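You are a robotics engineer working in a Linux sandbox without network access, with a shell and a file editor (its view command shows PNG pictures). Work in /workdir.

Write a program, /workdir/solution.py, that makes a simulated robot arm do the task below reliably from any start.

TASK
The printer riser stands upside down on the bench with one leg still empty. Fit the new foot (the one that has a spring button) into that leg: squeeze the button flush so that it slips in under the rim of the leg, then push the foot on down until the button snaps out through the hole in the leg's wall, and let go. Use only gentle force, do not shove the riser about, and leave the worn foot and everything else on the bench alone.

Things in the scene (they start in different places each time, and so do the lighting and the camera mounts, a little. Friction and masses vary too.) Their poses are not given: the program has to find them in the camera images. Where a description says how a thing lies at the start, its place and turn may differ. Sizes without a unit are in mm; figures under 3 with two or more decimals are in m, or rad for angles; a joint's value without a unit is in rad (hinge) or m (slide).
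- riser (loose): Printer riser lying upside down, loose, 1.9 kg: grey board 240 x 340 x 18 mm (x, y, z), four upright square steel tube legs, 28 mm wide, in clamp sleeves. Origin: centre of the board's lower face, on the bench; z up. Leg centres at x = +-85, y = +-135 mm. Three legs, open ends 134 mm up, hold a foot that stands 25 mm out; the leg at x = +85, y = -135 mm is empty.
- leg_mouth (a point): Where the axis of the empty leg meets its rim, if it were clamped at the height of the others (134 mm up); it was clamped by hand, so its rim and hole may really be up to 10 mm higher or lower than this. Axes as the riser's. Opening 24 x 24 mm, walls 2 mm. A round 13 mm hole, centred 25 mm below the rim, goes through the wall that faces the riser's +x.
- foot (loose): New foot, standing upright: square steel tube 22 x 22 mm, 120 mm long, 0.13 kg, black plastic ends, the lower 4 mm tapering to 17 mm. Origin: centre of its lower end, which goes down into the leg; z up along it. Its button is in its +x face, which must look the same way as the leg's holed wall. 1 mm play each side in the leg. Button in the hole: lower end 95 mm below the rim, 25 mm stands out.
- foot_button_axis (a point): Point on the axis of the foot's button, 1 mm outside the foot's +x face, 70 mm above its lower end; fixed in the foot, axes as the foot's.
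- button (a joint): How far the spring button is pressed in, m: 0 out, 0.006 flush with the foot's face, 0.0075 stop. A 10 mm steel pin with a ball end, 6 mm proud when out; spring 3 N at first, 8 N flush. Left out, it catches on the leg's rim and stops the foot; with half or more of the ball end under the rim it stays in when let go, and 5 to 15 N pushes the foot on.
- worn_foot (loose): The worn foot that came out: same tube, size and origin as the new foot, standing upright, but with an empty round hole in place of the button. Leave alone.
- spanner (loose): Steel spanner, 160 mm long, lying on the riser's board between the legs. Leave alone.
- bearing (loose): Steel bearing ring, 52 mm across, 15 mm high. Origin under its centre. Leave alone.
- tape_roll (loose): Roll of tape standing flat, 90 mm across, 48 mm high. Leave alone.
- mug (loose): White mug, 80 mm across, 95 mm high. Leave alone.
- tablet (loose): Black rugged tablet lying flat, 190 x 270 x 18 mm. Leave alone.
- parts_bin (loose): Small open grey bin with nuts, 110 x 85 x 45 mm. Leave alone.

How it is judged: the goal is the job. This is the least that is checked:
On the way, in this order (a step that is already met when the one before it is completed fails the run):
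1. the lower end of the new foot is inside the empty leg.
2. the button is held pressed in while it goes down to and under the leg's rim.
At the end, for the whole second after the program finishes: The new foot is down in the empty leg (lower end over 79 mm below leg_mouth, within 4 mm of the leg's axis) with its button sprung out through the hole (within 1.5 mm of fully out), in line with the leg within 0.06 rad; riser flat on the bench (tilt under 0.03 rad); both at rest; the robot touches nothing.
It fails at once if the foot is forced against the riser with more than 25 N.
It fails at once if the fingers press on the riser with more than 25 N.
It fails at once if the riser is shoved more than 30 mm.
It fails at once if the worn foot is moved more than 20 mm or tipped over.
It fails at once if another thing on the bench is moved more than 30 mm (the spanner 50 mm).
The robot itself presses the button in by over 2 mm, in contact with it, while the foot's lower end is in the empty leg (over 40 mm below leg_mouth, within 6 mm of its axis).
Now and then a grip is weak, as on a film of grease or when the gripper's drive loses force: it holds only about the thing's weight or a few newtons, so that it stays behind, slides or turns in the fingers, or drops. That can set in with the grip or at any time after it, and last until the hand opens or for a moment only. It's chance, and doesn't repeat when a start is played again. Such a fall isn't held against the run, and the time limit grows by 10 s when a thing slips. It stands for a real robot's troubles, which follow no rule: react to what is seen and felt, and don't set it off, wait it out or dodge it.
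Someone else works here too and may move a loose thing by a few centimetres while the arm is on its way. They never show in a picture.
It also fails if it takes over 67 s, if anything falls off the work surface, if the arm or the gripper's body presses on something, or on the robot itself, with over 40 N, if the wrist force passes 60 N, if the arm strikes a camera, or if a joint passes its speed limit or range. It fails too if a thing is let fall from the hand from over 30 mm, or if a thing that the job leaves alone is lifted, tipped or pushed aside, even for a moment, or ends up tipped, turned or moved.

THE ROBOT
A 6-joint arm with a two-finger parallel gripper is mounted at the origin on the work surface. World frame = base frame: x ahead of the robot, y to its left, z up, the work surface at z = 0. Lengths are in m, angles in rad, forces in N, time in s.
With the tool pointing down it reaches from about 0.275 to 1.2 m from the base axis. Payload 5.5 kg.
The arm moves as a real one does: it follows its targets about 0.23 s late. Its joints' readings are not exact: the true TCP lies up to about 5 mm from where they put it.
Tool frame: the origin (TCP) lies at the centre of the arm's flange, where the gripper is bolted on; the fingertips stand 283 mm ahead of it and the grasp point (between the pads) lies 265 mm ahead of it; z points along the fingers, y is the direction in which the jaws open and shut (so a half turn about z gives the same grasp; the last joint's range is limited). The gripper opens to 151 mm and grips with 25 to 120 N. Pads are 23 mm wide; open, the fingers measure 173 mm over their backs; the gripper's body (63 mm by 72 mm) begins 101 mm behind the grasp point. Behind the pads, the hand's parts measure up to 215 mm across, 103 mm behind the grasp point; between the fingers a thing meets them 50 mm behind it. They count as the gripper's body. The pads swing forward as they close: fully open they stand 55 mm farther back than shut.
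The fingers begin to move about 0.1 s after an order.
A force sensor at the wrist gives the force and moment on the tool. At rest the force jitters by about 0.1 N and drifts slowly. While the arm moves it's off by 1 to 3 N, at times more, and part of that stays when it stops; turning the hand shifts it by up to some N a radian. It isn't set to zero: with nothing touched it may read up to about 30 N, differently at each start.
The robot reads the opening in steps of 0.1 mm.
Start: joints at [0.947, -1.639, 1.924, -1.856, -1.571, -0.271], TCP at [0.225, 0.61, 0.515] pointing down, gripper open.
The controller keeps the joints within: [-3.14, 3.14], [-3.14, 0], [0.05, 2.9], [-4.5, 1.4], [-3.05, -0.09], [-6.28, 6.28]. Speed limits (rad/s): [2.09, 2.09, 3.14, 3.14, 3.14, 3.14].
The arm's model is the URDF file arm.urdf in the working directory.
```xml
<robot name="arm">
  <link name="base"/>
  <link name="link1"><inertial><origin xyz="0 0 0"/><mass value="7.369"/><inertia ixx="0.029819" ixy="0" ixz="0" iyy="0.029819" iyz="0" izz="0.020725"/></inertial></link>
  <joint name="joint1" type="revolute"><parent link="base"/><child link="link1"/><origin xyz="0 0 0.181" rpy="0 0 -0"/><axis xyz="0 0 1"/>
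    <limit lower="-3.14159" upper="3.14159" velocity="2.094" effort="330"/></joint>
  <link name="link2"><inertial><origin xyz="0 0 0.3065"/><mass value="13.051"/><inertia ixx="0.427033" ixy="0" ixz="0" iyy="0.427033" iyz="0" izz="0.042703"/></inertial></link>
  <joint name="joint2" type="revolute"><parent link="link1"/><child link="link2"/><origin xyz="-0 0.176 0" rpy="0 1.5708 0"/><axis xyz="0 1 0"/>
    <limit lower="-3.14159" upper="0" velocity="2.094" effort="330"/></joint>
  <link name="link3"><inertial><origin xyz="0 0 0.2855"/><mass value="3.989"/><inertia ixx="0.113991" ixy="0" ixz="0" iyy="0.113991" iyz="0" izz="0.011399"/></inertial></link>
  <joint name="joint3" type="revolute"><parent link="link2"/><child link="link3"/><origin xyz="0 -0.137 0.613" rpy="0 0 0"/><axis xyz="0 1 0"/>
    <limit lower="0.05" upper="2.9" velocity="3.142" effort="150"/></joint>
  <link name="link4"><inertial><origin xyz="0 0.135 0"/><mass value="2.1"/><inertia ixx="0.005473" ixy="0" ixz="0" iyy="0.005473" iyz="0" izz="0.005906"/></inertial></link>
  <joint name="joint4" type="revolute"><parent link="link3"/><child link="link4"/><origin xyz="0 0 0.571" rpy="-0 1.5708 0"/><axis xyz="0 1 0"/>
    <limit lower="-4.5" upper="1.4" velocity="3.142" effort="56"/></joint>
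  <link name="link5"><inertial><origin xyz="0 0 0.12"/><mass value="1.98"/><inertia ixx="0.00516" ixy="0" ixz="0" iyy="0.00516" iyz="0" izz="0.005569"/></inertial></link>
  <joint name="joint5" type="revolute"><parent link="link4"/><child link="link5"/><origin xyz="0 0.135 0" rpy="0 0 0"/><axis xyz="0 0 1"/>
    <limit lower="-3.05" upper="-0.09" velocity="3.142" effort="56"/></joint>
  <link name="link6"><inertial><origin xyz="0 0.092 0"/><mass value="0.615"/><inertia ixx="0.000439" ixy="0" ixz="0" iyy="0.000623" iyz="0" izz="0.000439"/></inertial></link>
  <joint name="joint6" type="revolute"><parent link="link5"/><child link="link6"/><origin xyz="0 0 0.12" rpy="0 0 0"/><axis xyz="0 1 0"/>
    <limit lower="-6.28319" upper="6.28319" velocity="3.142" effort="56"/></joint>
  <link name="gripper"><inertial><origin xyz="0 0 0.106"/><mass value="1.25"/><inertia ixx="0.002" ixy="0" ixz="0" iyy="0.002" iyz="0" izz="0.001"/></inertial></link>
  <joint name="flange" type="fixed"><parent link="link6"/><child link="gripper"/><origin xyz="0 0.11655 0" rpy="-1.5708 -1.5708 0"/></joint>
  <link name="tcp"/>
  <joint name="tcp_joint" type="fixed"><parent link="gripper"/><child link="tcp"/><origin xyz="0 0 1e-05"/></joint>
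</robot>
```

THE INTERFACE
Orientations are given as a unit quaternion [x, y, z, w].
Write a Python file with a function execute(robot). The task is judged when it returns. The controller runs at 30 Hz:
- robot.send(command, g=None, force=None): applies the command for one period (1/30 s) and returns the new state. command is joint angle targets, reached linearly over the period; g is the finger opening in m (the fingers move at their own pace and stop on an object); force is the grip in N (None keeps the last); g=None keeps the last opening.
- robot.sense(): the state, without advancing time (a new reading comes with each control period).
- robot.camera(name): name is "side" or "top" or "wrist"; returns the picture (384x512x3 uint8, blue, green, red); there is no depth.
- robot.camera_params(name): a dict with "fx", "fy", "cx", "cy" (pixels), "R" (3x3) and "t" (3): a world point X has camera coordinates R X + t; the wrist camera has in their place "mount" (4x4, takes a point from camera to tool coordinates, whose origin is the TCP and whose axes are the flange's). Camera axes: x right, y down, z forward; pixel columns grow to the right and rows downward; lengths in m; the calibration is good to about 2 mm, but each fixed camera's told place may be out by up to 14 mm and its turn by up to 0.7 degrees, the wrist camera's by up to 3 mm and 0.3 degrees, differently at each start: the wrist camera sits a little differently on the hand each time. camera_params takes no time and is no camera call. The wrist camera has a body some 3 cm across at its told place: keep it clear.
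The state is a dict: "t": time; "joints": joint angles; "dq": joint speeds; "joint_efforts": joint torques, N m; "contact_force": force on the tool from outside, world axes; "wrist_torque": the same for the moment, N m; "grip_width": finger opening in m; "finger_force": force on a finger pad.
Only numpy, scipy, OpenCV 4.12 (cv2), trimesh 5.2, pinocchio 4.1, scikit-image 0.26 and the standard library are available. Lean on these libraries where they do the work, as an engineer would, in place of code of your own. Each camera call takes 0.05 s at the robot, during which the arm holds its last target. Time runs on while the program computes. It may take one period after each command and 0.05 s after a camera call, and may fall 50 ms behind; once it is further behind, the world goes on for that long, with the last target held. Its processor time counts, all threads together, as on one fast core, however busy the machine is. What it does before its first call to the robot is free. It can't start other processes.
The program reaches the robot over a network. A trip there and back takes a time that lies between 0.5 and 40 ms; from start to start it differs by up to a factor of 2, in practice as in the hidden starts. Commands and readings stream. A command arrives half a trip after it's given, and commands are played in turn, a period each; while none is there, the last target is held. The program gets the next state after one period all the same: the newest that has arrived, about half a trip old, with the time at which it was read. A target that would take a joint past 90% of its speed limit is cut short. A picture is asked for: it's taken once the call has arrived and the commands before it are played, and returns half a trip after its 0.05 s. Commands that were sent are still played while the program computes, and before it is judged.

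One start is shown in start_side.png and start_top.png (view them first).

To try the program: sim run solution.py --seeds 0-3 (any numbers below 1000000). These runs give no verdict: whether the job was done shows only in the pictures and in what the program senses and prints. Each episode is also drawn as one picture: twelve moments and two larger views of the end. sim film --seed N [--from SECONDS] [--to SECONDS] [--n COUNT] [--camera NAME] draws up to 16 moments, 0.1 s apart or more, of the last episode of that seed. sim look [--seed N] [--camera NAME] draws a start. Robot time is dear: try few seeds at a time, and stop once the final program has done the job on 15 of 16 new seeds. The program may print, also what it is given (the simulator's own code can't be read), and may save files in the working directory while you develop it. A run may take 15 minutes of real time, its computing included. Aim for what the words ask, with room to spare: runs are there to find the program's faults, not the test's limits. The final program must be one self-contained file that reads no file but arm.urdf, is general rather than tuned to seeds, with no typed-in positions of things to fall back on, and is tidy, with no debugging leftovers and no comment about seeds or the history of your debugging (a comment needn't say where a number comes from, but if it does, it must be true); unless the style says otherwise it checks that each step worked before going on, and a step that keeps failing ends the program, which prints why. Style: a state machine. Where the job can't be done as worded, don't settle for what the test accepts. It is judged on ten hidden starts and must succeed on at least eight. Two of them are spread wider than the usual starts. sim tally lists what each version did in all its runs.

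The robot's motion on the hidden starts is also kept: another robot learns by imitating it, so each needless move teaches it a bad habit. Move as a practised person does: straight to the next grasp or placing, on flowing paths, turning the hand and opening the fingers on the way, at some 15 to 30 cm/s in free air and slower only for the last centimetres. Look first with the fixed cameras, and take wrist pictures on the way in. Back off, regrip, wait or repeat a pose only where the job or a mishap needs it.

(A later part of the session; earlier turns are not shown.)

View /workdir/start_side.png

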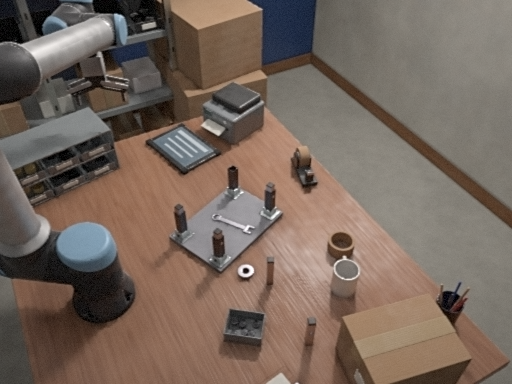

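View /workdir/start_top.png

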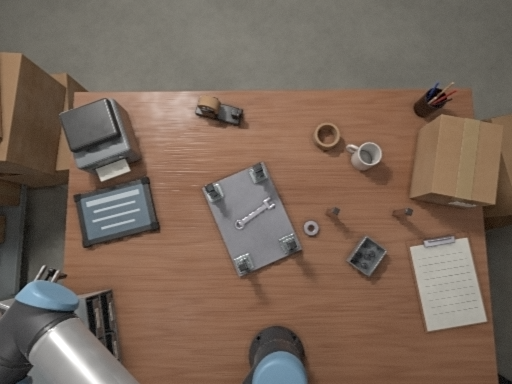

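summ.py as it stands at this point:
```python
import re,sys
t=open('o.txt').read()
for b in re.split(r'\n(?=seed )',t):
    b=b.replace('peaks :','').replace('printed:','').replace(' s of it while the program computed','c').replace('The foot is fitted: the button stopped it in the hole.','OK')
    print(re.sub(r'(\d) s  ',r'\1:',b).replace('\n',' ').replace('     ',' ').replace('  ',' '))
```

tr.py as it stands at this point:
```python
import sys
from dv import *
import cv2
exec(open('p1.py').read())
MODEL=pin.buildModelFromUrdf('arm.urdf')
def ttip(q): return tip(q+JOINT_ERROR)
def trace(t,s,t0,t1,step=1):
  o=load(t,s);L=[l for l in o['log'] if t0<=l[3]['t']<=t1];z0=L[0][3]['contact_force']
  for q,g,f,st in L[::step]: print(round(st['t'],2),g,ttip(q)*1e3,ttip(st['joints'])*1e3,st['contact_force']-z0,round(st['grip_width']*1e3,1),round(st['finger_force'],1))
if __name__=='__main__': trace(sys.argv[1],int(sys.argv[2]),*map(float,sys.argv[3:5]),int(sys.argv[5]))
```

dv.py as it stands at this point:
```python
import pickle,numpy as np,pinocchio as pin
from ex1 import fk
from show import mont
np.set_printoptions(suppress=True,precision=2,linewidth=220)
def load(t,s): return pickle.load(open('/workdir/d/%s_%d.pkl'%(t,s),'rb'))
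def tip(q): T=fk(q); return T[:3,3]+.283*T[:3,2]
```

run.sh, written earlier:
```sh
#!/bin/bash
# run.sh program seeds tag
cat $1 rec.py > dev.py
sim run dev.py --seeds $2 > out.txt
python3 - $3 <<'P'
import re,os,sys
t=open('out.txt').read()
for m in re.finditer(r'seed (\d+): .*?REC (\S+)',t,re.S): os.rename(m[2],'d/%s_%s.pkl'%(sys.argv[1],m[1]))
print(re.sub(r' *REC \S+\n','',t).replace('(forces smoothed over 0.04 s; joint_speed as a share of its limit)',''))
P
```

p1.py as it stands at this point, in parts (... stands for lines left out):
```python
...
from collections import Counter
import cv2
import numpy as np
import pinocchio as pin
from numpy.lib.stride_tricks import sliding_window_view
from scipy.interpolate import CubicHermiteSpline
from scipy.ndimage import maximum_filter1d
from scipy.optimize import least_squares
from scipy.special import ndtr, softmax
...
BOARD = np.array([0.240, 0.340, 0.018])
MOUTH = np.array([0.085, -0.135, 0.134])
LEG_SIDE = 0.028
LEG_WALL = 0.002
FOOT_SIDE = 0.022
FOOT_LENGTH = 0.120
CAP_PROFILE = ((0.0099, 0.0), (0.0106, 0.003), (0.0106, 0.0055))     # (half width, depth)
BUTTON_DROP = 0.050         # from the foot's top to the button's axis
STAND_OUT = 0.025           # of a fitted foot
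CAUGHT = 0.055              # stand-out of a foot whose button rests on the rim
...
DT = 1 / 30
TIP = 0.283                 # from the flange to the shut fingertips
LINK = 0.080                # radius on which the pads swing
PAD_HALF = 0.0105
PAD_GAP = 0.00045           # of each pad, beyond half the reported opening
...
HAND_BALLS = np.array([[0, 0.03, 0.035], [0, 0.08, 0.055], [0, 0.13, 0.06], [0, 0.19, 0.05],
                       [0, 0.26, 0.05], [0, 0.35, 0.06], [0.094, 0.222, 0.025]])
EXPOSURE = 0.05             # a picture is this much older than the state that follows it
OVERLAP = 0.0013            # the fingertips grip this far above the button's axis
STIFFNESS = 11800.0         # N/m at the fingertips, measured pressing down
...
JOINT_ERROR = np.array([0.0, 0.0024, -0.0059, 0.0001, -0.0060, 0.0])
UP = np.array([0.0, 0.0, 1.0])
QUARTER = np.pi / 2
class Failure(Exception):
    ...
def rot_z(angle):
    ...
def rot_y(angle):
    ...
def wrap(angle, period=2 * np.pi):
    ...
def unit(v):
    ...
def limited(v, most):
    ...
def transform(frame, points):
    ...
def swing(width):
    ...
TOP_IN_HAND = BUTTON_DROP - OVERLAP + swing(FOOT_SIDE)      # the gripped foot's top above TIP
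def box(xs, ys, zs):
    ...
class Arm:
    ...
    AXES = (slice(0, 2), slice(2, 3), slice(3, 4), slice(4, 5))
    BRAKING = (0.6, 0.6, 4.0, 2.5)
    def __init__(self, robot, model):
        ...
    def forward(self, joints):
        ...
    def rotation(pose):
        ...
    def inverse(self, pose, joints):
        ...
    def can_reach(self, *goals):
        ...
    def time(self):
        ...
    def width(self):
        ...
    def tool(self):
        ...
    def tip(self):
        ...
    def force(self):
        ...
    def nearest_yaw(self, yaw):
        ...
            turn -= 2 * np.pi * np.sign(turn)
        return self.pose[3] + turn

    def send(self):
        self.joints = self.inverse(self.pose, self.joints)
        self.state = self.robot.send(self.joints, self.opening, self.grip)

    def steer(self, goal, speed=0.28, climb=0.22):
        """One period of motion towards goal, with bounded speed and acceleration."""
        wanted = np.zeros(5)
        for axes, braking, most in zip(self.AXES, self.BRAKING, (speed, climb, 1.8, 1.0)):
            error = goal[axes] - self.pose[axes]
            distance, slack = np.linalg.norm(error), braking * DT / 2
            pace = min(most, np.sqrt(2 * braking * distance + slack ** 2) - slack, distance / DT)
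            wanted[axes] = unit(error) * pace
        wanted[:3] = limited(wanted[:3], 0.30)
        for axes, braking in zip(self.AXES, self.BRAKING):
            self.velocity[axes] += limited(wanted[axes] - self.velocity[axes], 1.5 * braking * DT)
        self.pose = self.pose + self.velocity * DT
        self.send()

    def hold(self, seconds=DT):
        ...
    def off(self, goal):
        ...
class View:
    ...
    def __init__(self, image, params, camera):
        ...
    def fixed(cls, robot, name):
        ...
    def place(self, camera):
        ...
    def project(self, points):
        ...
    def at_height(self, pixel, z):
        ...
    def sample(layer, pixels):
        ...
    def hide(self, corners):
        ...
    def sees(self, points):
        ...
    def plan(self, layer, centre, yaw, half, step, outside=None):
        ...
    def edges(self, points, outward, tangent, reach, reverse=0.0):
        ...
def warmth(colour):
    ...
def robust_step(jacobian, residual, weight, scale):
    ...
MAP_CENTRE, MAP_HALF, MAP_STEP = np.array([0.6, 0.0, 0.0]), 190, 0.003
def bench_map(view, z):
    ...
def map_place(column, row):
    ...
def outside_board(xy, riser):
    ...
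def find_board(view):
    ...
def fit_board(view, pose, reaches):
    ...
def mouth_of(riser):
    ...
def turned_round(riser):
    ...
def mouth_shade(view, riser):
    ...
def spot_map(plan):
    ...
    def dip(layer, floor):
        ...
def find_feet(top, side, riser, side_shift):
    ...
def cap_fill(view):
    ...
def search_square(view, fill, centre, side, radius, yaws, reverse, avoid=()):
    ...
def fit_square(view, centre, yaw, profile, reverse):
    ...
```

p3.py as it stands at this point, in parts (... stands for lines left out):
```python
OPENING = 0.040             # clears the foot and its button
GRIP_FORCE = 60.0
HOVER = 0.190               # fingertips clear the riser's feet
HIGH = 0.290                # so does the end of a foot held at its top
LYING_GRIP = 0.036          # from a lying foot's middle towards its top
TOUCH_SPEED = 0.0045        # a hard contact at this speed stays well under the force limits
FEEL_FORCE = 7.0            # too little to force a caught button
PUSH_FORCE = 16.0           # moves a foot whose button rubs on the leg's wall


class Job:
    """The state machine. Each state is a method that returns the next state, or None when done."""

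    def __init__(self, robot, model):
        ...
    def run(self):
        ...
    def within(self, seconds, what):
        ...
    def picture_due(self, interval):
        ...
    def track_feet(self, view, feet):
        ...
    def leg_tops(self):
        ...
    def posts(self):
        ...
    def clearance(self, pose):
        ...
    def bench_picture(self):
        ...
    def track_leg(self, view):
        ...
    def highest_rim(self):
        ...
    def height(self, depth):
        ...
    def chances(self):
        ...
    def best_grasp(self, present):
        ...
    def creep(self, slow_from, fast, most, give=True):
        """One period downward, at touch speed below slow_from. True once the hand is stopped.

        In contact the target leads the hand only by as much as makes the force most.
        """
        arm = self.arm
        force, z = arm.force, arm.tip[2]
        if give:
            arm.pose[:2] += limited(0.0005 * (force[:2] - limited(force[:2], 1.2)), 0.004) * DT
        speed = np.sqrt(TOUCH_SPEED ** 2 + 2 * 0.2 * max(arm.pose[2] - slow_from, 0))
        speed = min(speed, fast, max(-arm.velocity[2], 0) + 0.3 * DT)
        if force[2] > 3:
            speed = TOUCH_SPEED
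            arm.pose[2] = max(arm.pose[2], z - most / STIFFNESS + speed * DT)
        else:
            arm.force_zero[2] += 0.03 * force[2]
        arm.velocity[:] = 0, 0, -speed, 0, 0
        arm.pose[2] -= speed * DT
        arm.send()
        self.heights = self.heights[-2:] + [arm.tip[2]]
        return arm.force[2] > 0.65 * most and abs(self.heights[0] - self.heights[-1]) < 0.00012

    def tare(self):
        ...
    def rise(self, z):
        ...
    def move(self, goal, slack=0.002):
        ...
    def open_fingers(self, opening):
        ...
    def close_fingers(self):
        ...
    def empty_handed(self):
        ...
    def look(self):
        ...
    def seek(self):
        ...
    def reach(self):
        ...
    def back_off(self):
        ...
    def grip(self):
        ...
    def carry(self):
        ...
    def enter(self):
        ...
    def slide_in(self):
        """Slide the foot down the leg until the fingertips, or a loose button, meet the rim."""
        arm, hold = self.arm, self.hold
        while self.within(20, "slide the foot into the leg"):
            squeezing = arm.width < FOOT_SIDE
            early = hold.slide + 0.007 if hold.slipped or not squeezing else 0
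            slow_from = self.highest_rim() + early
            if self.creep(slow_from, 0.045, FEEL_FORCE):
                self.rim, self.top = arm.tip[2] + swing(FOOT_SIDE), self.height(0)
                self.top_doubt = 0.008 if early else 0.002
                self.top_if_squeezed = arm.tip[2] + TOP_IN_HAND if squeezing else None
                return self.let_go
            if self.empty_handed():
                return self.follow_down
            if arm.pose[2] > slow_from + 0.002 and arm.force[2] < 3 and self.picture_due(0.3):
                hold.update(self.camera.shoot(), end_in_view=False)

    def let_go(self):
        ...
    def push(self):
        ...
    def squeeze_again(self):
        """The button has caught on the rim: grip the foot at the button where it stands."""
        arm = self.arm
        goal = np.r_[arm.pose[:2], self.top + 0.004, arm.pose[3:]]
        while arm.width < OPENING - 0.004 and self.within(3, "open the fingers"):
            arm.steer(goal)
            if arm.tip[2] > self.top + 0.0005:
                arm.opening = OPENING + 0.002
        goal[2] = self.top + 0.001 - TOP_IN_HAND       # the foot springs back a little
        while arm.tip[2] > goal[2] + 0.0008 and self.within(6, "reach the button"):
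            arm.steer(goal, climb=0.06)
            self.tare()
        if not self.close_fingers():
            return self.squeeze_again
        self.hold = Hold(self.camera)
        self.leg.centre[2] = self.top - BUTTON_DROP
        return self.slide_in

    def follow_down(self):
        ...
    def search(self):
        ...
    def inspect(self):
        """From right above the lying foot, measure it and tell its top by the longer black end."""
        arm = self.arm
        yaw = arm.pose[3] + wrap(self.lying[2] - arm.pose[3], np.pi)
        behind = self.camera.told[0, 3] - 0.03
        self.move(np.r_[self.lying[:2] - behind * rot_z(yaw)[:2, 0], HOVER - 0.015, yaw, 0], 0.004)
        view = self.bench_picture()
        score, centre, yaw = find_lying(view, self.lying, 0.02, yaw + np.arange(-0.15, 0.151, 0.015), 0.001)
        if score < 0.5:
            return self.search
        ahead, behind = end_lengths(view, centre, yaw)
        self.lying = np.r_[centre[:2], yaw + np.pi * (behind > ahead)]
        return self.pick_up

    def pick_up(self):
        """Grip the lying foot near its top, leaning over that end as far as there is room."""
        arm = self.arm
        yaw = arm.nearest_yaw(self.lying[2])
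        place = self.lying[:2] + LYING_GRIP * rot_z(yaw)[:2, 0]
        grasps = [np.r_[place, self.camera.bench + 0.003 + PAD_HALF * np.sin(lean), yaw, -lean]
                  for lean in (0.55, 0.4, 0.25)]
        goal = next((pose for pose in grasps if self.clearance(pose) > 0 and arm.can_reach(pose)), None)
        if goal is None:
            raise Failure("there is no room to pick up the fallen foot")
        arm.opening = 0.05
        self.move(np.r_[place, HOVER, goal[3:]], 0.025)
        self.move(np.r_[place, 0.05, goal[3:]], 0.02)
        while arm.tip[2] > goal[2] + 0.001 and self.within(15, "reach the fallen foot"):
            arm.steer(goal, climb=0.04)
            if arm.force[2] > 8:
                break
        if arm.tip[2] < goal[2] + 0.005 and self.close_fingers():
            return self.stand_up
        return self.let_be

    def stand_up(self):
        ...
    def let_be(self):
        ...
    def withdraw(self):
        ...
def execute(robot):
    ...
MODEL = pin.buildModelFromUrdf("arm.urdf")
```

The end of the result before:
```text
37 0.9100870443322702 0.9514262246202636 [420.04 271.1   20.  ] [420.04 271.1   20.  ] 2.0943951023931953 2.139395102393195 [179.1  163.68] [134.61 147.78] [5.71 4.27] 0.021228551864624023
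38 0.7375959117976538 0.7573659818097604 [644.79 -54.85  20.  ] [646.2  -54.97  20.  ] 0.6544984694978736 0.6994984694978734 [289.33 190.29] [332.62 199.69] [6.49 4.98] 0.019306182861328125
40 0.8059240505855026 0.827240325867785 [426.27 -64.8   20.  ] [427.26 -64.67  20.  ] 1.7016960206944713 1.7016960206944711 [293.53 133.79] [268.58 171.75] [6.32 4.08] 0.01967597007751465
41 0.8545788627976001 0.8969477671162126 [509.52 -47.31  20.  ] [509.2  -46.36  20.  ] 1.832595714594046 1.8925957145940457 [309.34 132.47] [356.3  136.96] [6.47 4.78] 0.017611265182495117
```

```bash
cd /workdir && (cat v.py dbg.py inj.py; echo "
import random
_inject('carry',random.uniform(.8,2.5),0.3,0.029)") > w.py; ./run.sh w.py 37,40,41 h > o1.txt; grep -v drawn o1.txt > o.txt; python3 summ.py; grep drawn o1.txt
```

```text
seed 37: ran (13.17 s, 0.09c)  {'wrist_N': 9.94, 'joint_speed': 0.47} 0.0:look  0.0:seek  4.5:reach  6.9:grip  7.3:carry  9.0:search 10.4:inspect 11.9:pick_up Stopped: there is no room to pick up the fallen foot
seed 40: stopped at 18.11 s: the force at the wrist passed 60 N (18.11 s, 0.11c)  {'wrist_N': 60.21, 'joint_speed': 0.58} 0.0:look  0.0:seek  7.4:reach  9.5:grip  9.9:carry 11.4:search 12.8:inspect 14.0:pick_up 18.0:let_be
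seed 41: ran (51.1 s, 0.12c)  {'wrist_N': 13.43, 'joint_speed': 0.85}; upsets: ['foot was moved 15 mm at 3.7 s'] 0.0:look  0.0:seek  4.4:reach  6.8:grip  7.3:carry  8.7:search  9.7:inspect 11.2:pick_up 16.1:stand_up 21.8:let_be 23.9:search 24.9:seek 25.6:reach 27.7:grip 28.1:carry 33.3:enter 35.1:slide_in 39.6:let_go [vis 138.5+-1.5 touch 142.2 slide 2.8 tilt 0] 40.7:push 43.0:squeeze_again [top-rim 44.3] 45.3:slide_in 45.9:let_go [vis 136.5+-1.5 touch 138.2 slide 0.0 tilt 0] 47.0:push Stopped: the foot is stuck in the leg 3 run 
seed 37 drawn, picture: /workdir/pics/film_68_37.png
seed 40 drawn, picture: /workdir/pics/film_68_40.png
seed 41 drawn, picture: /workdir/pics/film_68_41.png
```

View /workdir/pics/film_68_40.png

```bash
cd /workdir && python3 tr.py h 40 16.6 18.2 2; echo; python3 tr.py h 41 41.5 51.2 4; python3 - <<'P'
from dv import *
ims=[]
for s in (37,40):
    o=load('h',s);ims+=[p['im'] for p in o['pics'][-3:]]
o=load('h',41);ims+=[p['im'] for p in o['pics'] if 10.5<p['b']['t']<26][:3]
mont(ims,3,'m.png')
P
```

View /workdir/m.png

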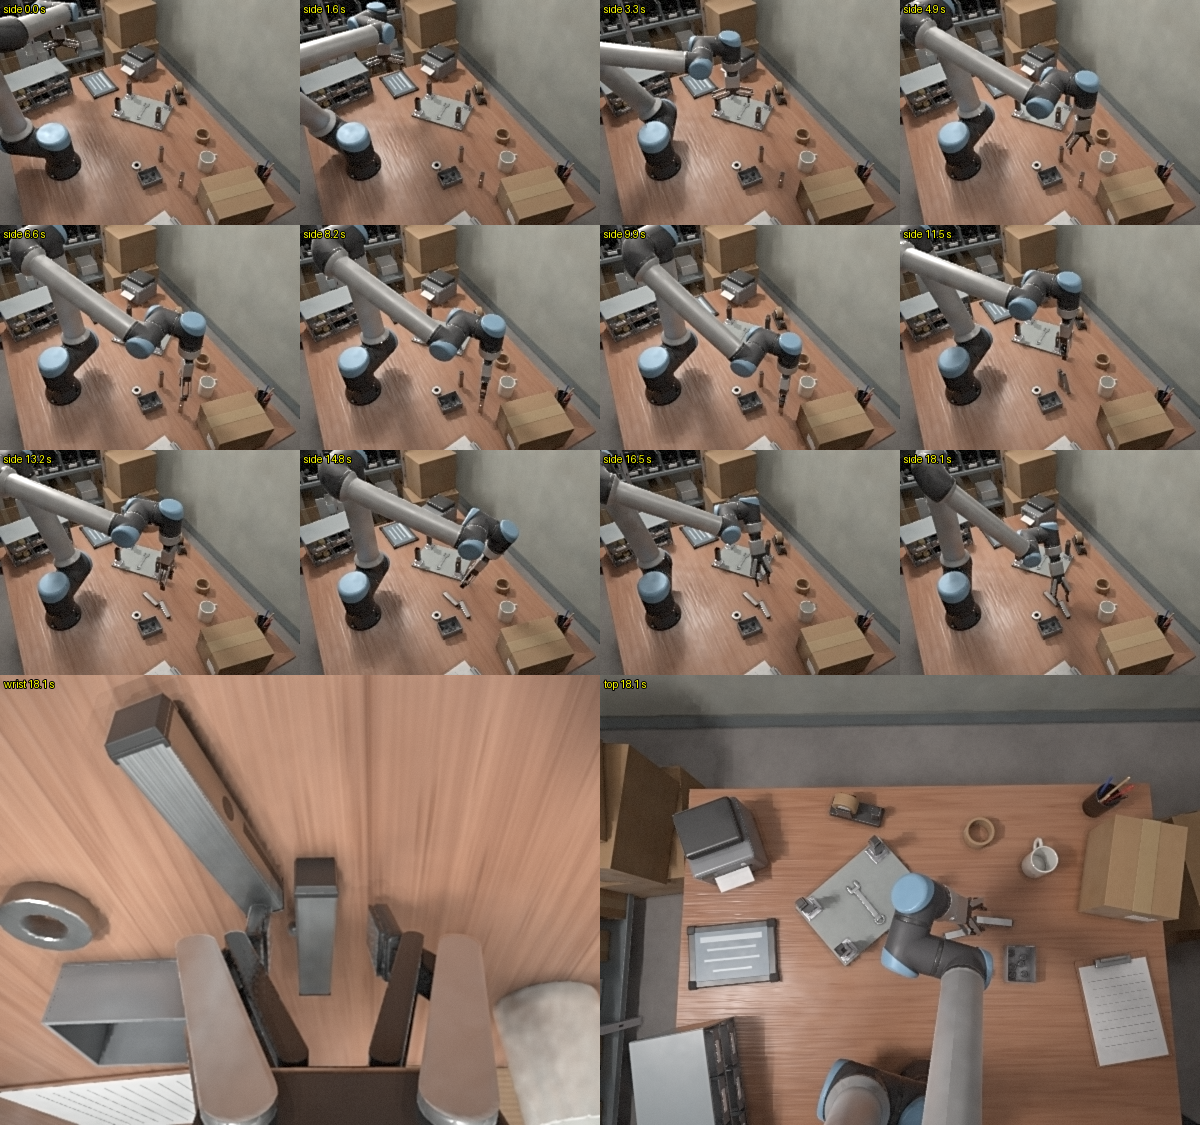

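```text
16.62 0.05 [ 505.77 -187.82  103.33] [ 506.48 -188.01  153.34] [0. 0. 0.] 50.0 0.0
16.69 0.05 [ 505.77 -187.82   88.67] [ 506.55 -188.04  140.13] [ 1.07  0.68 -0.38] 50.0 0.0
16.76 0.05 [ 505.77 -187.82   75.62] [ 506.61 -188.06  126.28] [ 0.36 -0.14 -0.92] 50.0 0.0
16.82 0.05 [ 505.77 -187.82   65.25] [ 506.64 -188.07  112.11] [ 0.81 -1.08 -0.69] 50.0 0.0
16.89 0.05 [ 505.77 -187.82   57.54] [ 506.57 -188.05   98.29] [-0.37  0.16 -1.24] 50.0 0.0
16.96 0.05 [ 505.77 -187.82   52.5 ] [ 506.41 -188.01   85.63] [ 0.01  0.38 -1.09] 50.0 0.0
17.02 0.05 [ 505.77 -187.82   50.12] [ 506.22 -187.96   74.74] [ 0.97 -0.17 -0.7 ] 50.0 0.0
17.09 0.05 [ 505.77 -187.82   50.  ] [ 506.04 -187.91   66.03] [ 0.81 -0.18 -2.03] 50.0 0.0
17.16 0.05 [ 505.77 -187.82   47.67] [ 505.87 -187.86   59.68] [ 0.47 -0.33 -1.89] 50.0 0.0
17.23 0.05 [ 505.77 -187.82   45.  ] [ 505.77 -187.82   55.51] [ 0.32 -0.68 -0.94] 50.0 0.0
17.29 0.05 [ 505.77 -187.82   42.33] [ 505.79 -187.83   52.33] [ 0.58 -0.22 -0.38] 50.0 0.0
17.36 0.05 [ 505.77 -187.82   39.67] [ 505.8  -187.83   49.49] [ 0.08 -0.46  0.01] 50.0 0.0
17.43 0.05 [ 505.77 -187.82   37.  ] [ 505.82 -187.84   46.77] [ 0.21 -0.67 -0.49] 50.0 0.0
17.49 0.05 [ 505.77 -187.82   34.33] [ 505.81 -187.83   44.08] [ 0.42 -0.27 -0.4 ] 50.0 0.0
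17.56 0.05 [ 505.77 -187.82   31.67] [ 505.81 -187.83   41.41] [ 0.71 -0.54 -0.34] 50.0 0.0
17.62 0.05 [ 505.77 -187.82   29.  ] [ 505.81 -187.84   38.75] [ 0.37 -0.5  -0.83] 50.0 0.0
17.69 0.05 [ 505.77 -187.82   26.33] [ 505.81 -187.82   36.07] [ 0.33 -0.65 -0.63] 50.0 0.0
17.76 0.05 [ 505.77 -187.82   23.67] [ 505.8  -187.83   33.4 ] [ 0.33 -0.82 -0.51] 50.0 0.0
17.82 0.05 [ 505.77 -187.82   21.  ] [ 505.8  -187.83   30.73] [ 0.22 -1.04 -0.4 ] 50.0 0.0
17.89 0.05 [ 505.77 -187.82   18.33] [ 505.8  -187.83   28.06] [ 0.43 -1.17 -0.5 ] 50.0 0.0
17.96 0.05 [ 505.77 -187.82   15.67] [ 505.81 -187.83   25.41] [ 0.38 -0.53 -0.5 ] 50.0 0.0
18.02 0.05 [ 505.77 -187.82   24.51] [ 506.42 -188.5    23.73] [-5.27  7.7  40.94] 50.0 20.7
18.09 0.05 [ 505.77 -187.82   27.51] [ 507.91 -189.67   23.3 ] [-10.25  10.79  66.57] 50.0 33.4

41.51 0.0 [449.06 370.45 190.43] [449.07 370.45 191.57] [0. 0. 0.] -0.0 0.0
41.64 0.0 [449.06 370.45 189.83] [449.07 370.45 190.97] [-0.05 -0.14  0.12] 0.0 0.0
41.77 0.0 [449.06 370.45 189.23] [449.06 370.44 190.37] [-0.04 -0.03  0.  ] 0.0 0.0
41.91 0.0 [449.06 370.45 188.63] [449.07 370.45 189.77] [-0.14 -0.15  0.14] -0.0 0.0
42.04 0.0 [449.06 370.45 188.03] [449.06 370.45 189.16] [ 0.14 -0.17  0.08] 0.0 0.0
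42.17 0.0 [449.06 370.45 187.43] [449.06 370.44 188.57] [ 0.1  -0.21  0.09] -0.0 0.0
42.31 0.0 [449.06 370.45 186.83] [449.06 370.44 187.96] [ 0.01 -0.27  0.07] -0.0 0.0
42.44 0.0 [449.06 370.45 186.23] [449.06 370.44 187.36] [-0.02 -0.34  0.11] 0.0 0.0
42.58 0.0 [449.06 370.45 185.63] [449.16 370.52 186.9 ] [-0.15  0.05  2.61] 0.0 1.2
42.71 0.0 [449.06 370.45 186.05] [449.33 370.63 186.57] [-0.73  0.51  5.8 ] 0.0 2.8
42.84 0.0 [449.06 370.45 185.95] [449.37 370.67 186.52] [-0.9   0.34  5.86] 0.0 2.9
42.98 0.0 [449.06 370.45 185.91] [449.39 370.68 186.5 ] [-0.86  0.3   6.04] 0.0 3.0
43.11 0.0 [449.06 370.45 189.89] [449.4  370.7  186.49] [-0.92  0.35  6.25] 0.0 3.1
43.24 0.0 [449.06 370.45 190.5 ] [449.09 370.48 187.41] [-0.12  0.07 -0.25] 0.0 0.0
43.38 0.042 [449.06 370.45 190.5 ] [449.09 370.47 189.28] [ 0.16 -0.05  0.24] 0.6 0.0
43.51 0.042 [449.06 370.45 190.5 ] [449.1  370.47 190.11] [ 0.21 -0.17  0.14] 21.0 0.0
43.64 0.042 [449.06 370.45 189.5 ] [449.07 370.45 190.37] [ 0.28 -0.18  0.22] 41.2 0.0
43.77 0.042 [449.06 370.45 181.5 ] [449.12 370.48 190.12] [ 0.28 -0.08  0.59] 42.0 0.0
43.91 0.042 [449.06 370.45 173.5 ] [449.18 370.5  186.42] [ 0.09 -0.36  0.47] 42.0 0.0
44.04 0.042 [449.06 370.45 165.5 ] [449.15 370.48 179.92] [-0.24 -0.22  0.65] 42.0 0.0
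44.17 0.042 [449.06 370.45 157.5 ] [449.12 370.47 172.37] [0.24 0.26 0.89] 42.0 0.0
44.31 0.042 [449.06 370.45 149.5 ] [449.12 370.47 164.53] [0.06 0.25 0.46] 42.0 0.0
44.44 0.042 [449.06 370.45 141.5 ] [449.12 370.47 156.58] [ 0.11 -0.24  0.27] 42.0 0.0
44.58 0.042 [449.06 370.45 137.9 ] [449.12 370.47 148.61] [0.23 0.02 0.36] 42.0 0.0
44.71 0.042 [449.06 370.45 137.9 ] [449.   370.42 142.09] [ 0.48 -0.1  -0.4 ] 42.0 0.0
44.84 0.042 [449.06 370.45 137.9 ] [448.99 370.42 139.26] [-0.03 -0.17 -0.09] 42.0 0.0
44.98 0.0 [449.06 370.45 137.9 ] [449.03 370.43 138.32] [ 0.28 -0.27  0.06] 42.0 0.0
45.11 0.0 [449.06 370.45 137.9 ] [449.05 370.44 138.03] [ 0.07 -0.37 -0.03] 31.7 0.0
45.24 0.0 [449.06 370.45 137.9 ] [449.08 370.49 138.  ] [-0.1  -0.13  1.22] 20.3 64.9
45.38 0.0 [449.06 370.45 137.45] [449.12 370.52 138.02] [-0.36 -0.24  1.7 ] 20.3 65.0
45.51 0.0 [449.06 370.45 136.85] [449.15 370.57 137.88] [-0.21  0.55  2.22] 20.3 65.2
45.64 0.0 [449.06 370.45 137.08] [449.23 370.62 137.59] [-1.08  0.24  4.97] 20.3 65.9
45.77 0.0 [449.06 370.45 136.84] [449.23 370.63 137.42] [-0.67  0.57  3.86] 20.3 65.8
45.91 0.0 [449.06 370.45 136.75] [449.26 370.64 137.32] [-1.11  0.33  5.05] 20.3 66.0
46.04 0.03 [449.06 370.45 137.62] [449.19 370.61 137.16] [-0.91  1.02  0.29] 20.9 42.7
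46.17 0.03 [449.06 370.45 143.62] [449.03 370.6  137.42] [-1.47  0.94  2.25] 30.0 1.4
46.31 0.03 [449.06 370.45 165.06] [448.83 370.42 139.55] [-0.15 -0.21 -1.07] 30.0 0.0
46.44 0.03 [449.06 370.45 184.14] [448.87 370.36 150.47] [ 0.45  0.29 -0.29] 30.0 0.0
46.58 0.03 [449.06 370.45 192.56] [449.28 370.54 168.05] [ 0.43 -0.1  -0.5 ] 30.0 0.0
46.71 0.03 [449.06 370.45 192.92] [449.44 370.62 182.41] [-0.56  0.36  0.54] 30.0 0.0
46.84 0.0 [449.06 370.45 192.92] [449.32 370.57 189.42] [0.28 0.03 0.48] 30.0 0.0
46.98 0.0 [449.06 370.45 192.92] [449.17 370.49 191.82] [ 0.24 -0.05  0.13] 24.9 0.0
47.11 0.0 [449.06 370.45 192.62] [449.12 370.48 192.59] [-0.12 -0.21  0.12] 3.7 0.0
47.24 0.0 [449.06 370.45 192.02] [449.08 370.46 192.73] [-0.04 -0.2  -0.03] 0.0 0.0
47.38 0.0 [449.06 370.45 191.42] [449.08 370.45 192.43] [ 0.11 -0.17 -0.21] -0.0 0.0
47.51 0.0 [449.06 370.45 190.82] [449.07 370.45 191.91] [ 0.13 -0.21  0.06] 0.0 0.0
47.64 0.0 [449.06 370.45 190.22] [449.06 370.46 191.34] [ 0.35 -0.2  -0.12] 0.0 0.0
47.77 0.0 [449.06 370.45 189.62] [449.06 370.45 190.75] [ 0.18 -0.26  0.03] -0.0 0.0
47.91 0.0 [449.06 370.45 189.02] [449.06 370.44 190.15] [ 0.36 -0.15 -0.04] 0.0 0.0
48.04 0.0 [449.06 370.45 188.42] [449.05 370.45 189.54] [ 0.27 -0.29 -0.13] 0.0 0.0
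48.17 0.0 [449.06 370.45 187.82] [449.06 370.45 188.95] [ 0.34 -0.04 -0.04] 0.0 0.0
48.31 0.0 [449.06 370.45 187.22] [449.06 370.45 188.35] [ 0.31 -0.11  0.03] 0.0 0.0
48.44 0.0 [449.06 370.45 186.62] [449.06 370.45 187.75] [ 0.06 -0.08  0.08] 0.0 0.0
48.58 0.0 [449.06 370.45 186.02] [449.06 370.46 187.15] [ 0.1  -0.12  0.86] 0.0 0.5
48.71 0.0 [449.06 370.45 185.42] [449.22 370.57 186.78] [-0.47  0.29  3.67] 0.0 1.8
48.84 0.0 [449.06 370.45 185.93] [449.37 370.68 186.49] [-1.    0.47  6.02] 0.0 3.0
48.98 0.0 [449.06 370.45 185.89] [449.38 370.69 186.48] [-0.97  0.44  5.99] 0.0 2.9
49.11 0.0 [449.06 370.45 185.87] [449.4  370.69 186.46] [-0.89  0.47  6.14] 0.0 3.0
49.24 0.0 [449.06 370.45 185.27] [449.42 370.7  186.43] [-0.94  0.53  6.55] 0.0 3.2
49.38 0.0 [449.06 370.45 184.97] [449.48 370.77 186.28] [-1.5   0.68  8.8 ] 0.0 4.2
49.51 0.0 [449.06 370.45 184.77] [449.58 370.84 186.1 ] [-2.15  0.79 10.71] 0.0 5.3
49.64 0.0 [449.06 370.45 184.65] [449.67 370.9  185.96] [-1.93  1.36 11.13] 0.0 5.5
49.77 0.0 [449.06 370.45 184.48] [449.68 370.94 185.79] [-1.99  1.41 11.75] 0.0 5.8
```

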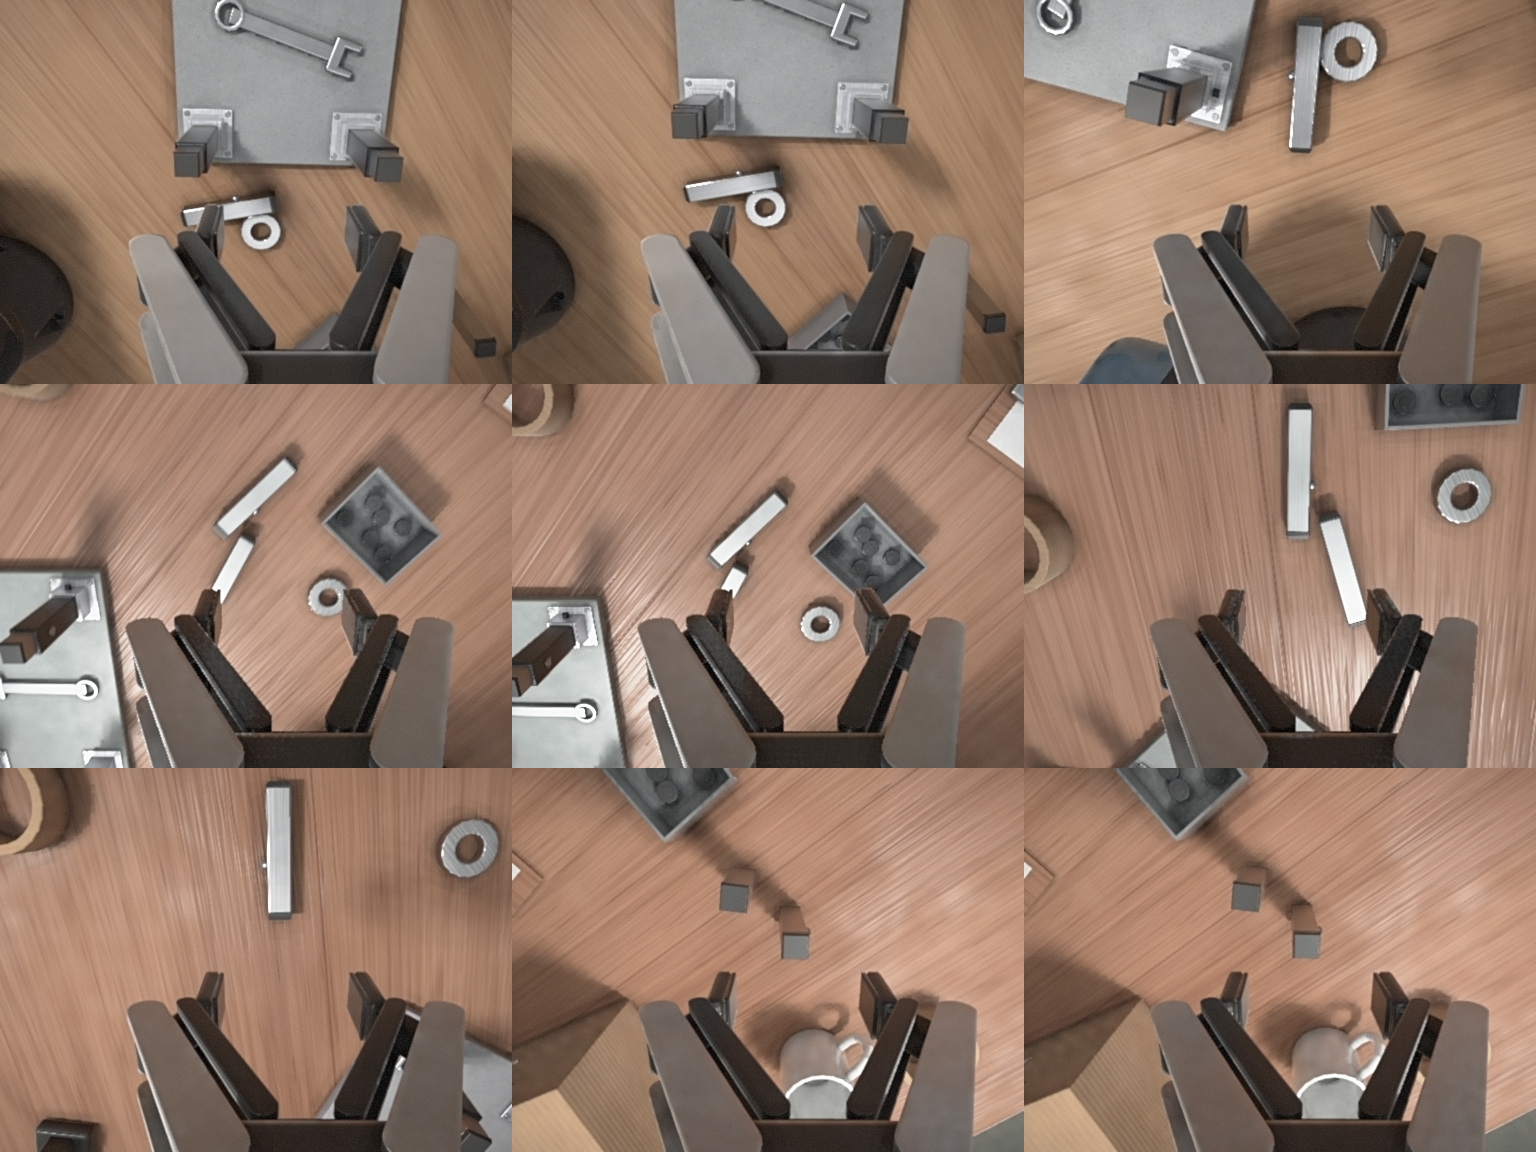

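```bash
cd /workdir && cat > t23.py <<'P'
from tr import *
from scipy.optimize import least_squares
for tag,sd in [('d',s) for s in (20,24,25,26,27,28,29,30)]+[('e',s) for s in range(31,43)]:
    o=load(tag,sd);L=o['log']
    zc=np.array([ttip(l[0])[2] for l in L]);z=np.array([ttip(l[3]['joints'])[2] for l in L]);F=np.array([l[3]['contact_force'][2] for l in L])
    k=len(z)-60+z[-60:].argmin();a=k-32
    best=None
    for d in (2,2.5,3,3.5,4):
      for tau in (.08,.1,.12,.14):
        c=np.interp(np.arange(len(zc))-d,np.arange(len(zc)),zc);f=c.copy()
        for i in range(a-60,len(f)): f[i]=f[i-1]+(c[i]-f[i-1])*(1-np.exp(-1/30/tau))
        A=np.c_[F[a:k+1],np.ones(k+1-a)];x,r=np.linalg.lstsq(A,(z-f)[a:k+1],rcond=None)[:2]
        if best is None or r[0]<best[0]: best=(r[0],x[0],d,tau)
    print(sd,round(np.hypot(*ttip(L[k][0])[:2]),2),round(1e-3/best[1],1),best[2:],round(F[a:k+1].max()-F[a+15],1))
P
python3 t23.py
```

```text
20 0.56 12.6 (4, 0.14) 6.5
24 0.59 15.1 (3.5, 0.14) 8.6
25 0.43 22.5 (3.5, 0.14) 9.8
26 0.67 13.1 (3.5, 0.14) 7.6
27 0.6 17.4 (4, 0.14) 8.6
28 0.58 16.4 (3.5, 0.14) 8.2
29 0.66 19.2 (3.5, 0.14) 8.2
30 0.65 14.6 (3.5, 0.14) 6.8
31 0.6 15.3 (3.5, 0.14) 8.4
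32 0.63 19.4 (3.5, 0.14) 8.0
33 0.52 16.2 (3.5, 0.14) 7.9
34 0.64 16.5 (3.5, 0.14) 9.1
35 0.43 14.8 (4, 0.14) 7.6
36 0.53 14.5 (4, 0.14) 7.3
37 0.58 14.0 (3.5, 0.14) 7.3
38 0.66 13.6 (4, 0.14) 8.5
39 0.51 121.4 (4, 0.14) 0.8
40 0.48 13.1 (3.5, 0.14) 6.8
41 0.58 15.1 (4, 0.14) 8.6
42 0.62 14.5 (3.5, 0.14) 7.2
```

```bash
cd /workdir && python3 - <<'P'
s=open('p1.py').read()
s=s.replace("""        for axes, braking, most in zip(self.AXES, self.BRAKING, (speed, climb, 1.8, 1.0)):
""","""        turn = 1.8 - 0.7 * abs(self.pose[4])
        for axes, braking, most in zip(self.AXES, self.BRAKING, (0.28, climb, turn, 1.0)):
""").replace("def steer(self, goal, speed=0.28, climb=0.22)","def steer(self, goal, climb=0.22)")
open('p1.py','w').write(s)
s=open('p3.py').read()
s=s.replace("""            arm.pose[2] = max(arm.pose[2], z - most / STIFFNESS + speed * DT)
""","""            lead = np.clip(2 * most - force[2], 0.3 * most, 1.4 * most) / STIFFNESS
            arm.pose[2] = max(arm.pose[2], z - lead + speed * DT)
""")
s=s.replace("""PUSH_FORCE = 16.0 ""","""SEAT_FORCE = 9.0            # takes the tip of a squeezed button past the rim
PUSH_FORCE = 17.0 """)
s=s.replace("""        arm, hold = self.arm, self.hold
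        while self.within(20, "slide the foot into the leg"):
""","""        arm, hold, start = self.arm, self.hold, self.arm.tip[2]
        while self.within(20, "slide the foot into the leg"):
""").replace("self.creep(slow_from, 0.045, FEEL_FORCE):\n                self.rim","self.creep(slow_from, 0.045, SEAT_FORCE):\n                self.rim")
s=s.replace("""                self.top_if_squeezed = arm.tip[2] + TOP_IN_HAND if squeezing else None
""","""                went_in = squeezing and arm.tip[2] < start - 0.002
                self.top_if_squeezed = arm.tip[2] + TOP_IN_HAND if went_in else None
""")
s=s.replace("""        goal[2] = self.top + 0.001 - TOP_IN_HAND       # the foot springs back a little
""","""        goal[2] = self.top - TOP_IN_HAND - 0.0005      # the pad's flat must bear on the ball
""").replace('goal[2] + 0.0008 and self.within(6, "reach the button")','goal[2] + 0.0005 and self.within(6, "reach the button")')
s=s.replace("behind = self.camera.told[0, 3] - 0.03\n        self.move(np.r_[self.lying[:2] - behind *","back = self.camera.told[0, 3] - 0.04\n        self.move(np.r_[self.lying[:2] - back *")
s=s.replace("""        self.lying = np.r_[centre[:2], yaw + np.pi * (behind > ahead)]
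""","""        self.lying = np.r_[centre[:2], yaw + np.pi * (behind > ahead)]
        tint = warmth(cv2.blur(view.colour, (5, 5)))
        for side in (-1, 1):
            landing = box(LYING_GRIP + np.linspace(-0.012, 0.015, 7), (side * 0.024, side * 0.032), [0])
            pixels = view.project(centre + landing @ rot_z(self.lying[2]).T)
            if np.percentile(view.sample(tint, pixels), 15) < 0.3 * np.median(tint[:190]):
                raise Failure("something lies in the fingers' way beside the fallen foot")
""")
s=s.replace("""        arm.opening = 0.05
        self.move(np.r_[place, HOVER, goal[3:]], 0.025)
        self.move(np.r_[place, 0.05, goal[3:]], 0.02)
""","""        arm.opening = 0.046
        self.move(np.r_[place, HOVER, goal[3:]], 0.025)
        self.move(np.r_[place, 0.032, goal[3:]], 0.012)
""").replace("""            arm.steer(goal, climb=0.04)
            if arm.force[2] > 8:""","""            arm.steer(goal, climb=0.013)
            if arm.force[2] > FEEL_FORCE:""")
open('p3.py','w').write(s)
P
cat p1.py p2.py p3.py > v.py
(cat v.py dbg.py inj.py; echo "_inject('enter',1.3,0.4)") > w.py; ./run.sh w.py 41,36 i | grep -v drawn > o.txt; python3 summ.py
(cat v.py dbg.py inj.py; echo "
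import random
_inject('carry',random.uniform(.8,2.5),0.3,0.029)") > w.py; ./run.sh w.py 24,26,38 i > o1.txt; grep -v drawn o1.txt > o.txt; python3 summ.py; grep drawn o1.txt
```

```text
seed 41: ran (23.76 s, 0.1c)  {'wrist_N': 16.16, 'joint_speed': 0.54}; upsets: ['foot was moved 15 mm at 3.7 s'] 0.0:look  0.0:seek  4.4:reach  6.9:grip  7.3:carry 12.4:enter 14.2:slide_in 14.5:let_go [vis 138.1+-1.6 touch 204.2 slide 0.0 tilt 0] 15.6:push Stopped: the button did not snap into the hole
seed 36: ran (27.55 s, 0.08c)  {'wrist_N': 10.58, 'joint_speed': 0.44} 0.0:look  0.0:seek  5.6:reach  7.7:grip  8.2:carry 11.8:enter 13.5:slide_in 13.9:follow_down 13.9:push 16.8:squeeze_again [top-rim 47.0] 19.2:slide_in 20.3:let_go [vis 141.1+-1.3 touch 138.1 slide 0.0 tilt 0] 21.4:push 25.4:withdraw [top-rim 22.1] OK 2 run 
seed 24: ran (17.57 s, 0.14c)  {'wrist_N': 8.61, 'joint_speed': 0.54}; upsets: ['foot was moved 35 mm at 3.5 s'] 0.0:look  0.0:seek  4.1:reach  6.4:grip  6.8:carry  9.2:search Stopped: could not find the dropped foot on the bench
seed 26: ran (42.95 s, 0.14c)  {'wrist_N': 12.2, 'joint_speed': 0.67} 0.0:look  0.0:seek  3.7:reach  6.0:grip  6.4:carry  7.9:search  8.9:inspect 10.4:pick_up 14.7:let_be 16.7:search 17.7:inspect 18.7:pick_up 23.0:let_be 25.0:search 26.0:inspect 27.0:pick_up 31.3:let_be 33.3:search 34.3:inspect 35.3:pick_up 39.6:let_be Stopped: the step 'search' keeps failing
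seed 38: ran (33.82 s, 0.18c)  {'wrist_N': 12.14, 'joint_speed': 0.59}; upsets: ['foot was moved 34 mm at 4.5 s'] 0.0:look  0.0:seek  7.6:reach  9.7:grip 10.1:carry 12.6:search 13.6:inspect 15.2:pick_up 21.2:stand_up 27.9:let_be 30.0:search 31.0:inspect Stopped: something lies in the fingers' way beside the fallen foot 3 run 
seed 24 drawn, picture: /workdir/pics/film_73_24.png
seed 26 drawn, picture: /workdir/pics/film_73_26.png
seed 38 drawn, picture: /workdir/pics/film_73_38.png
```

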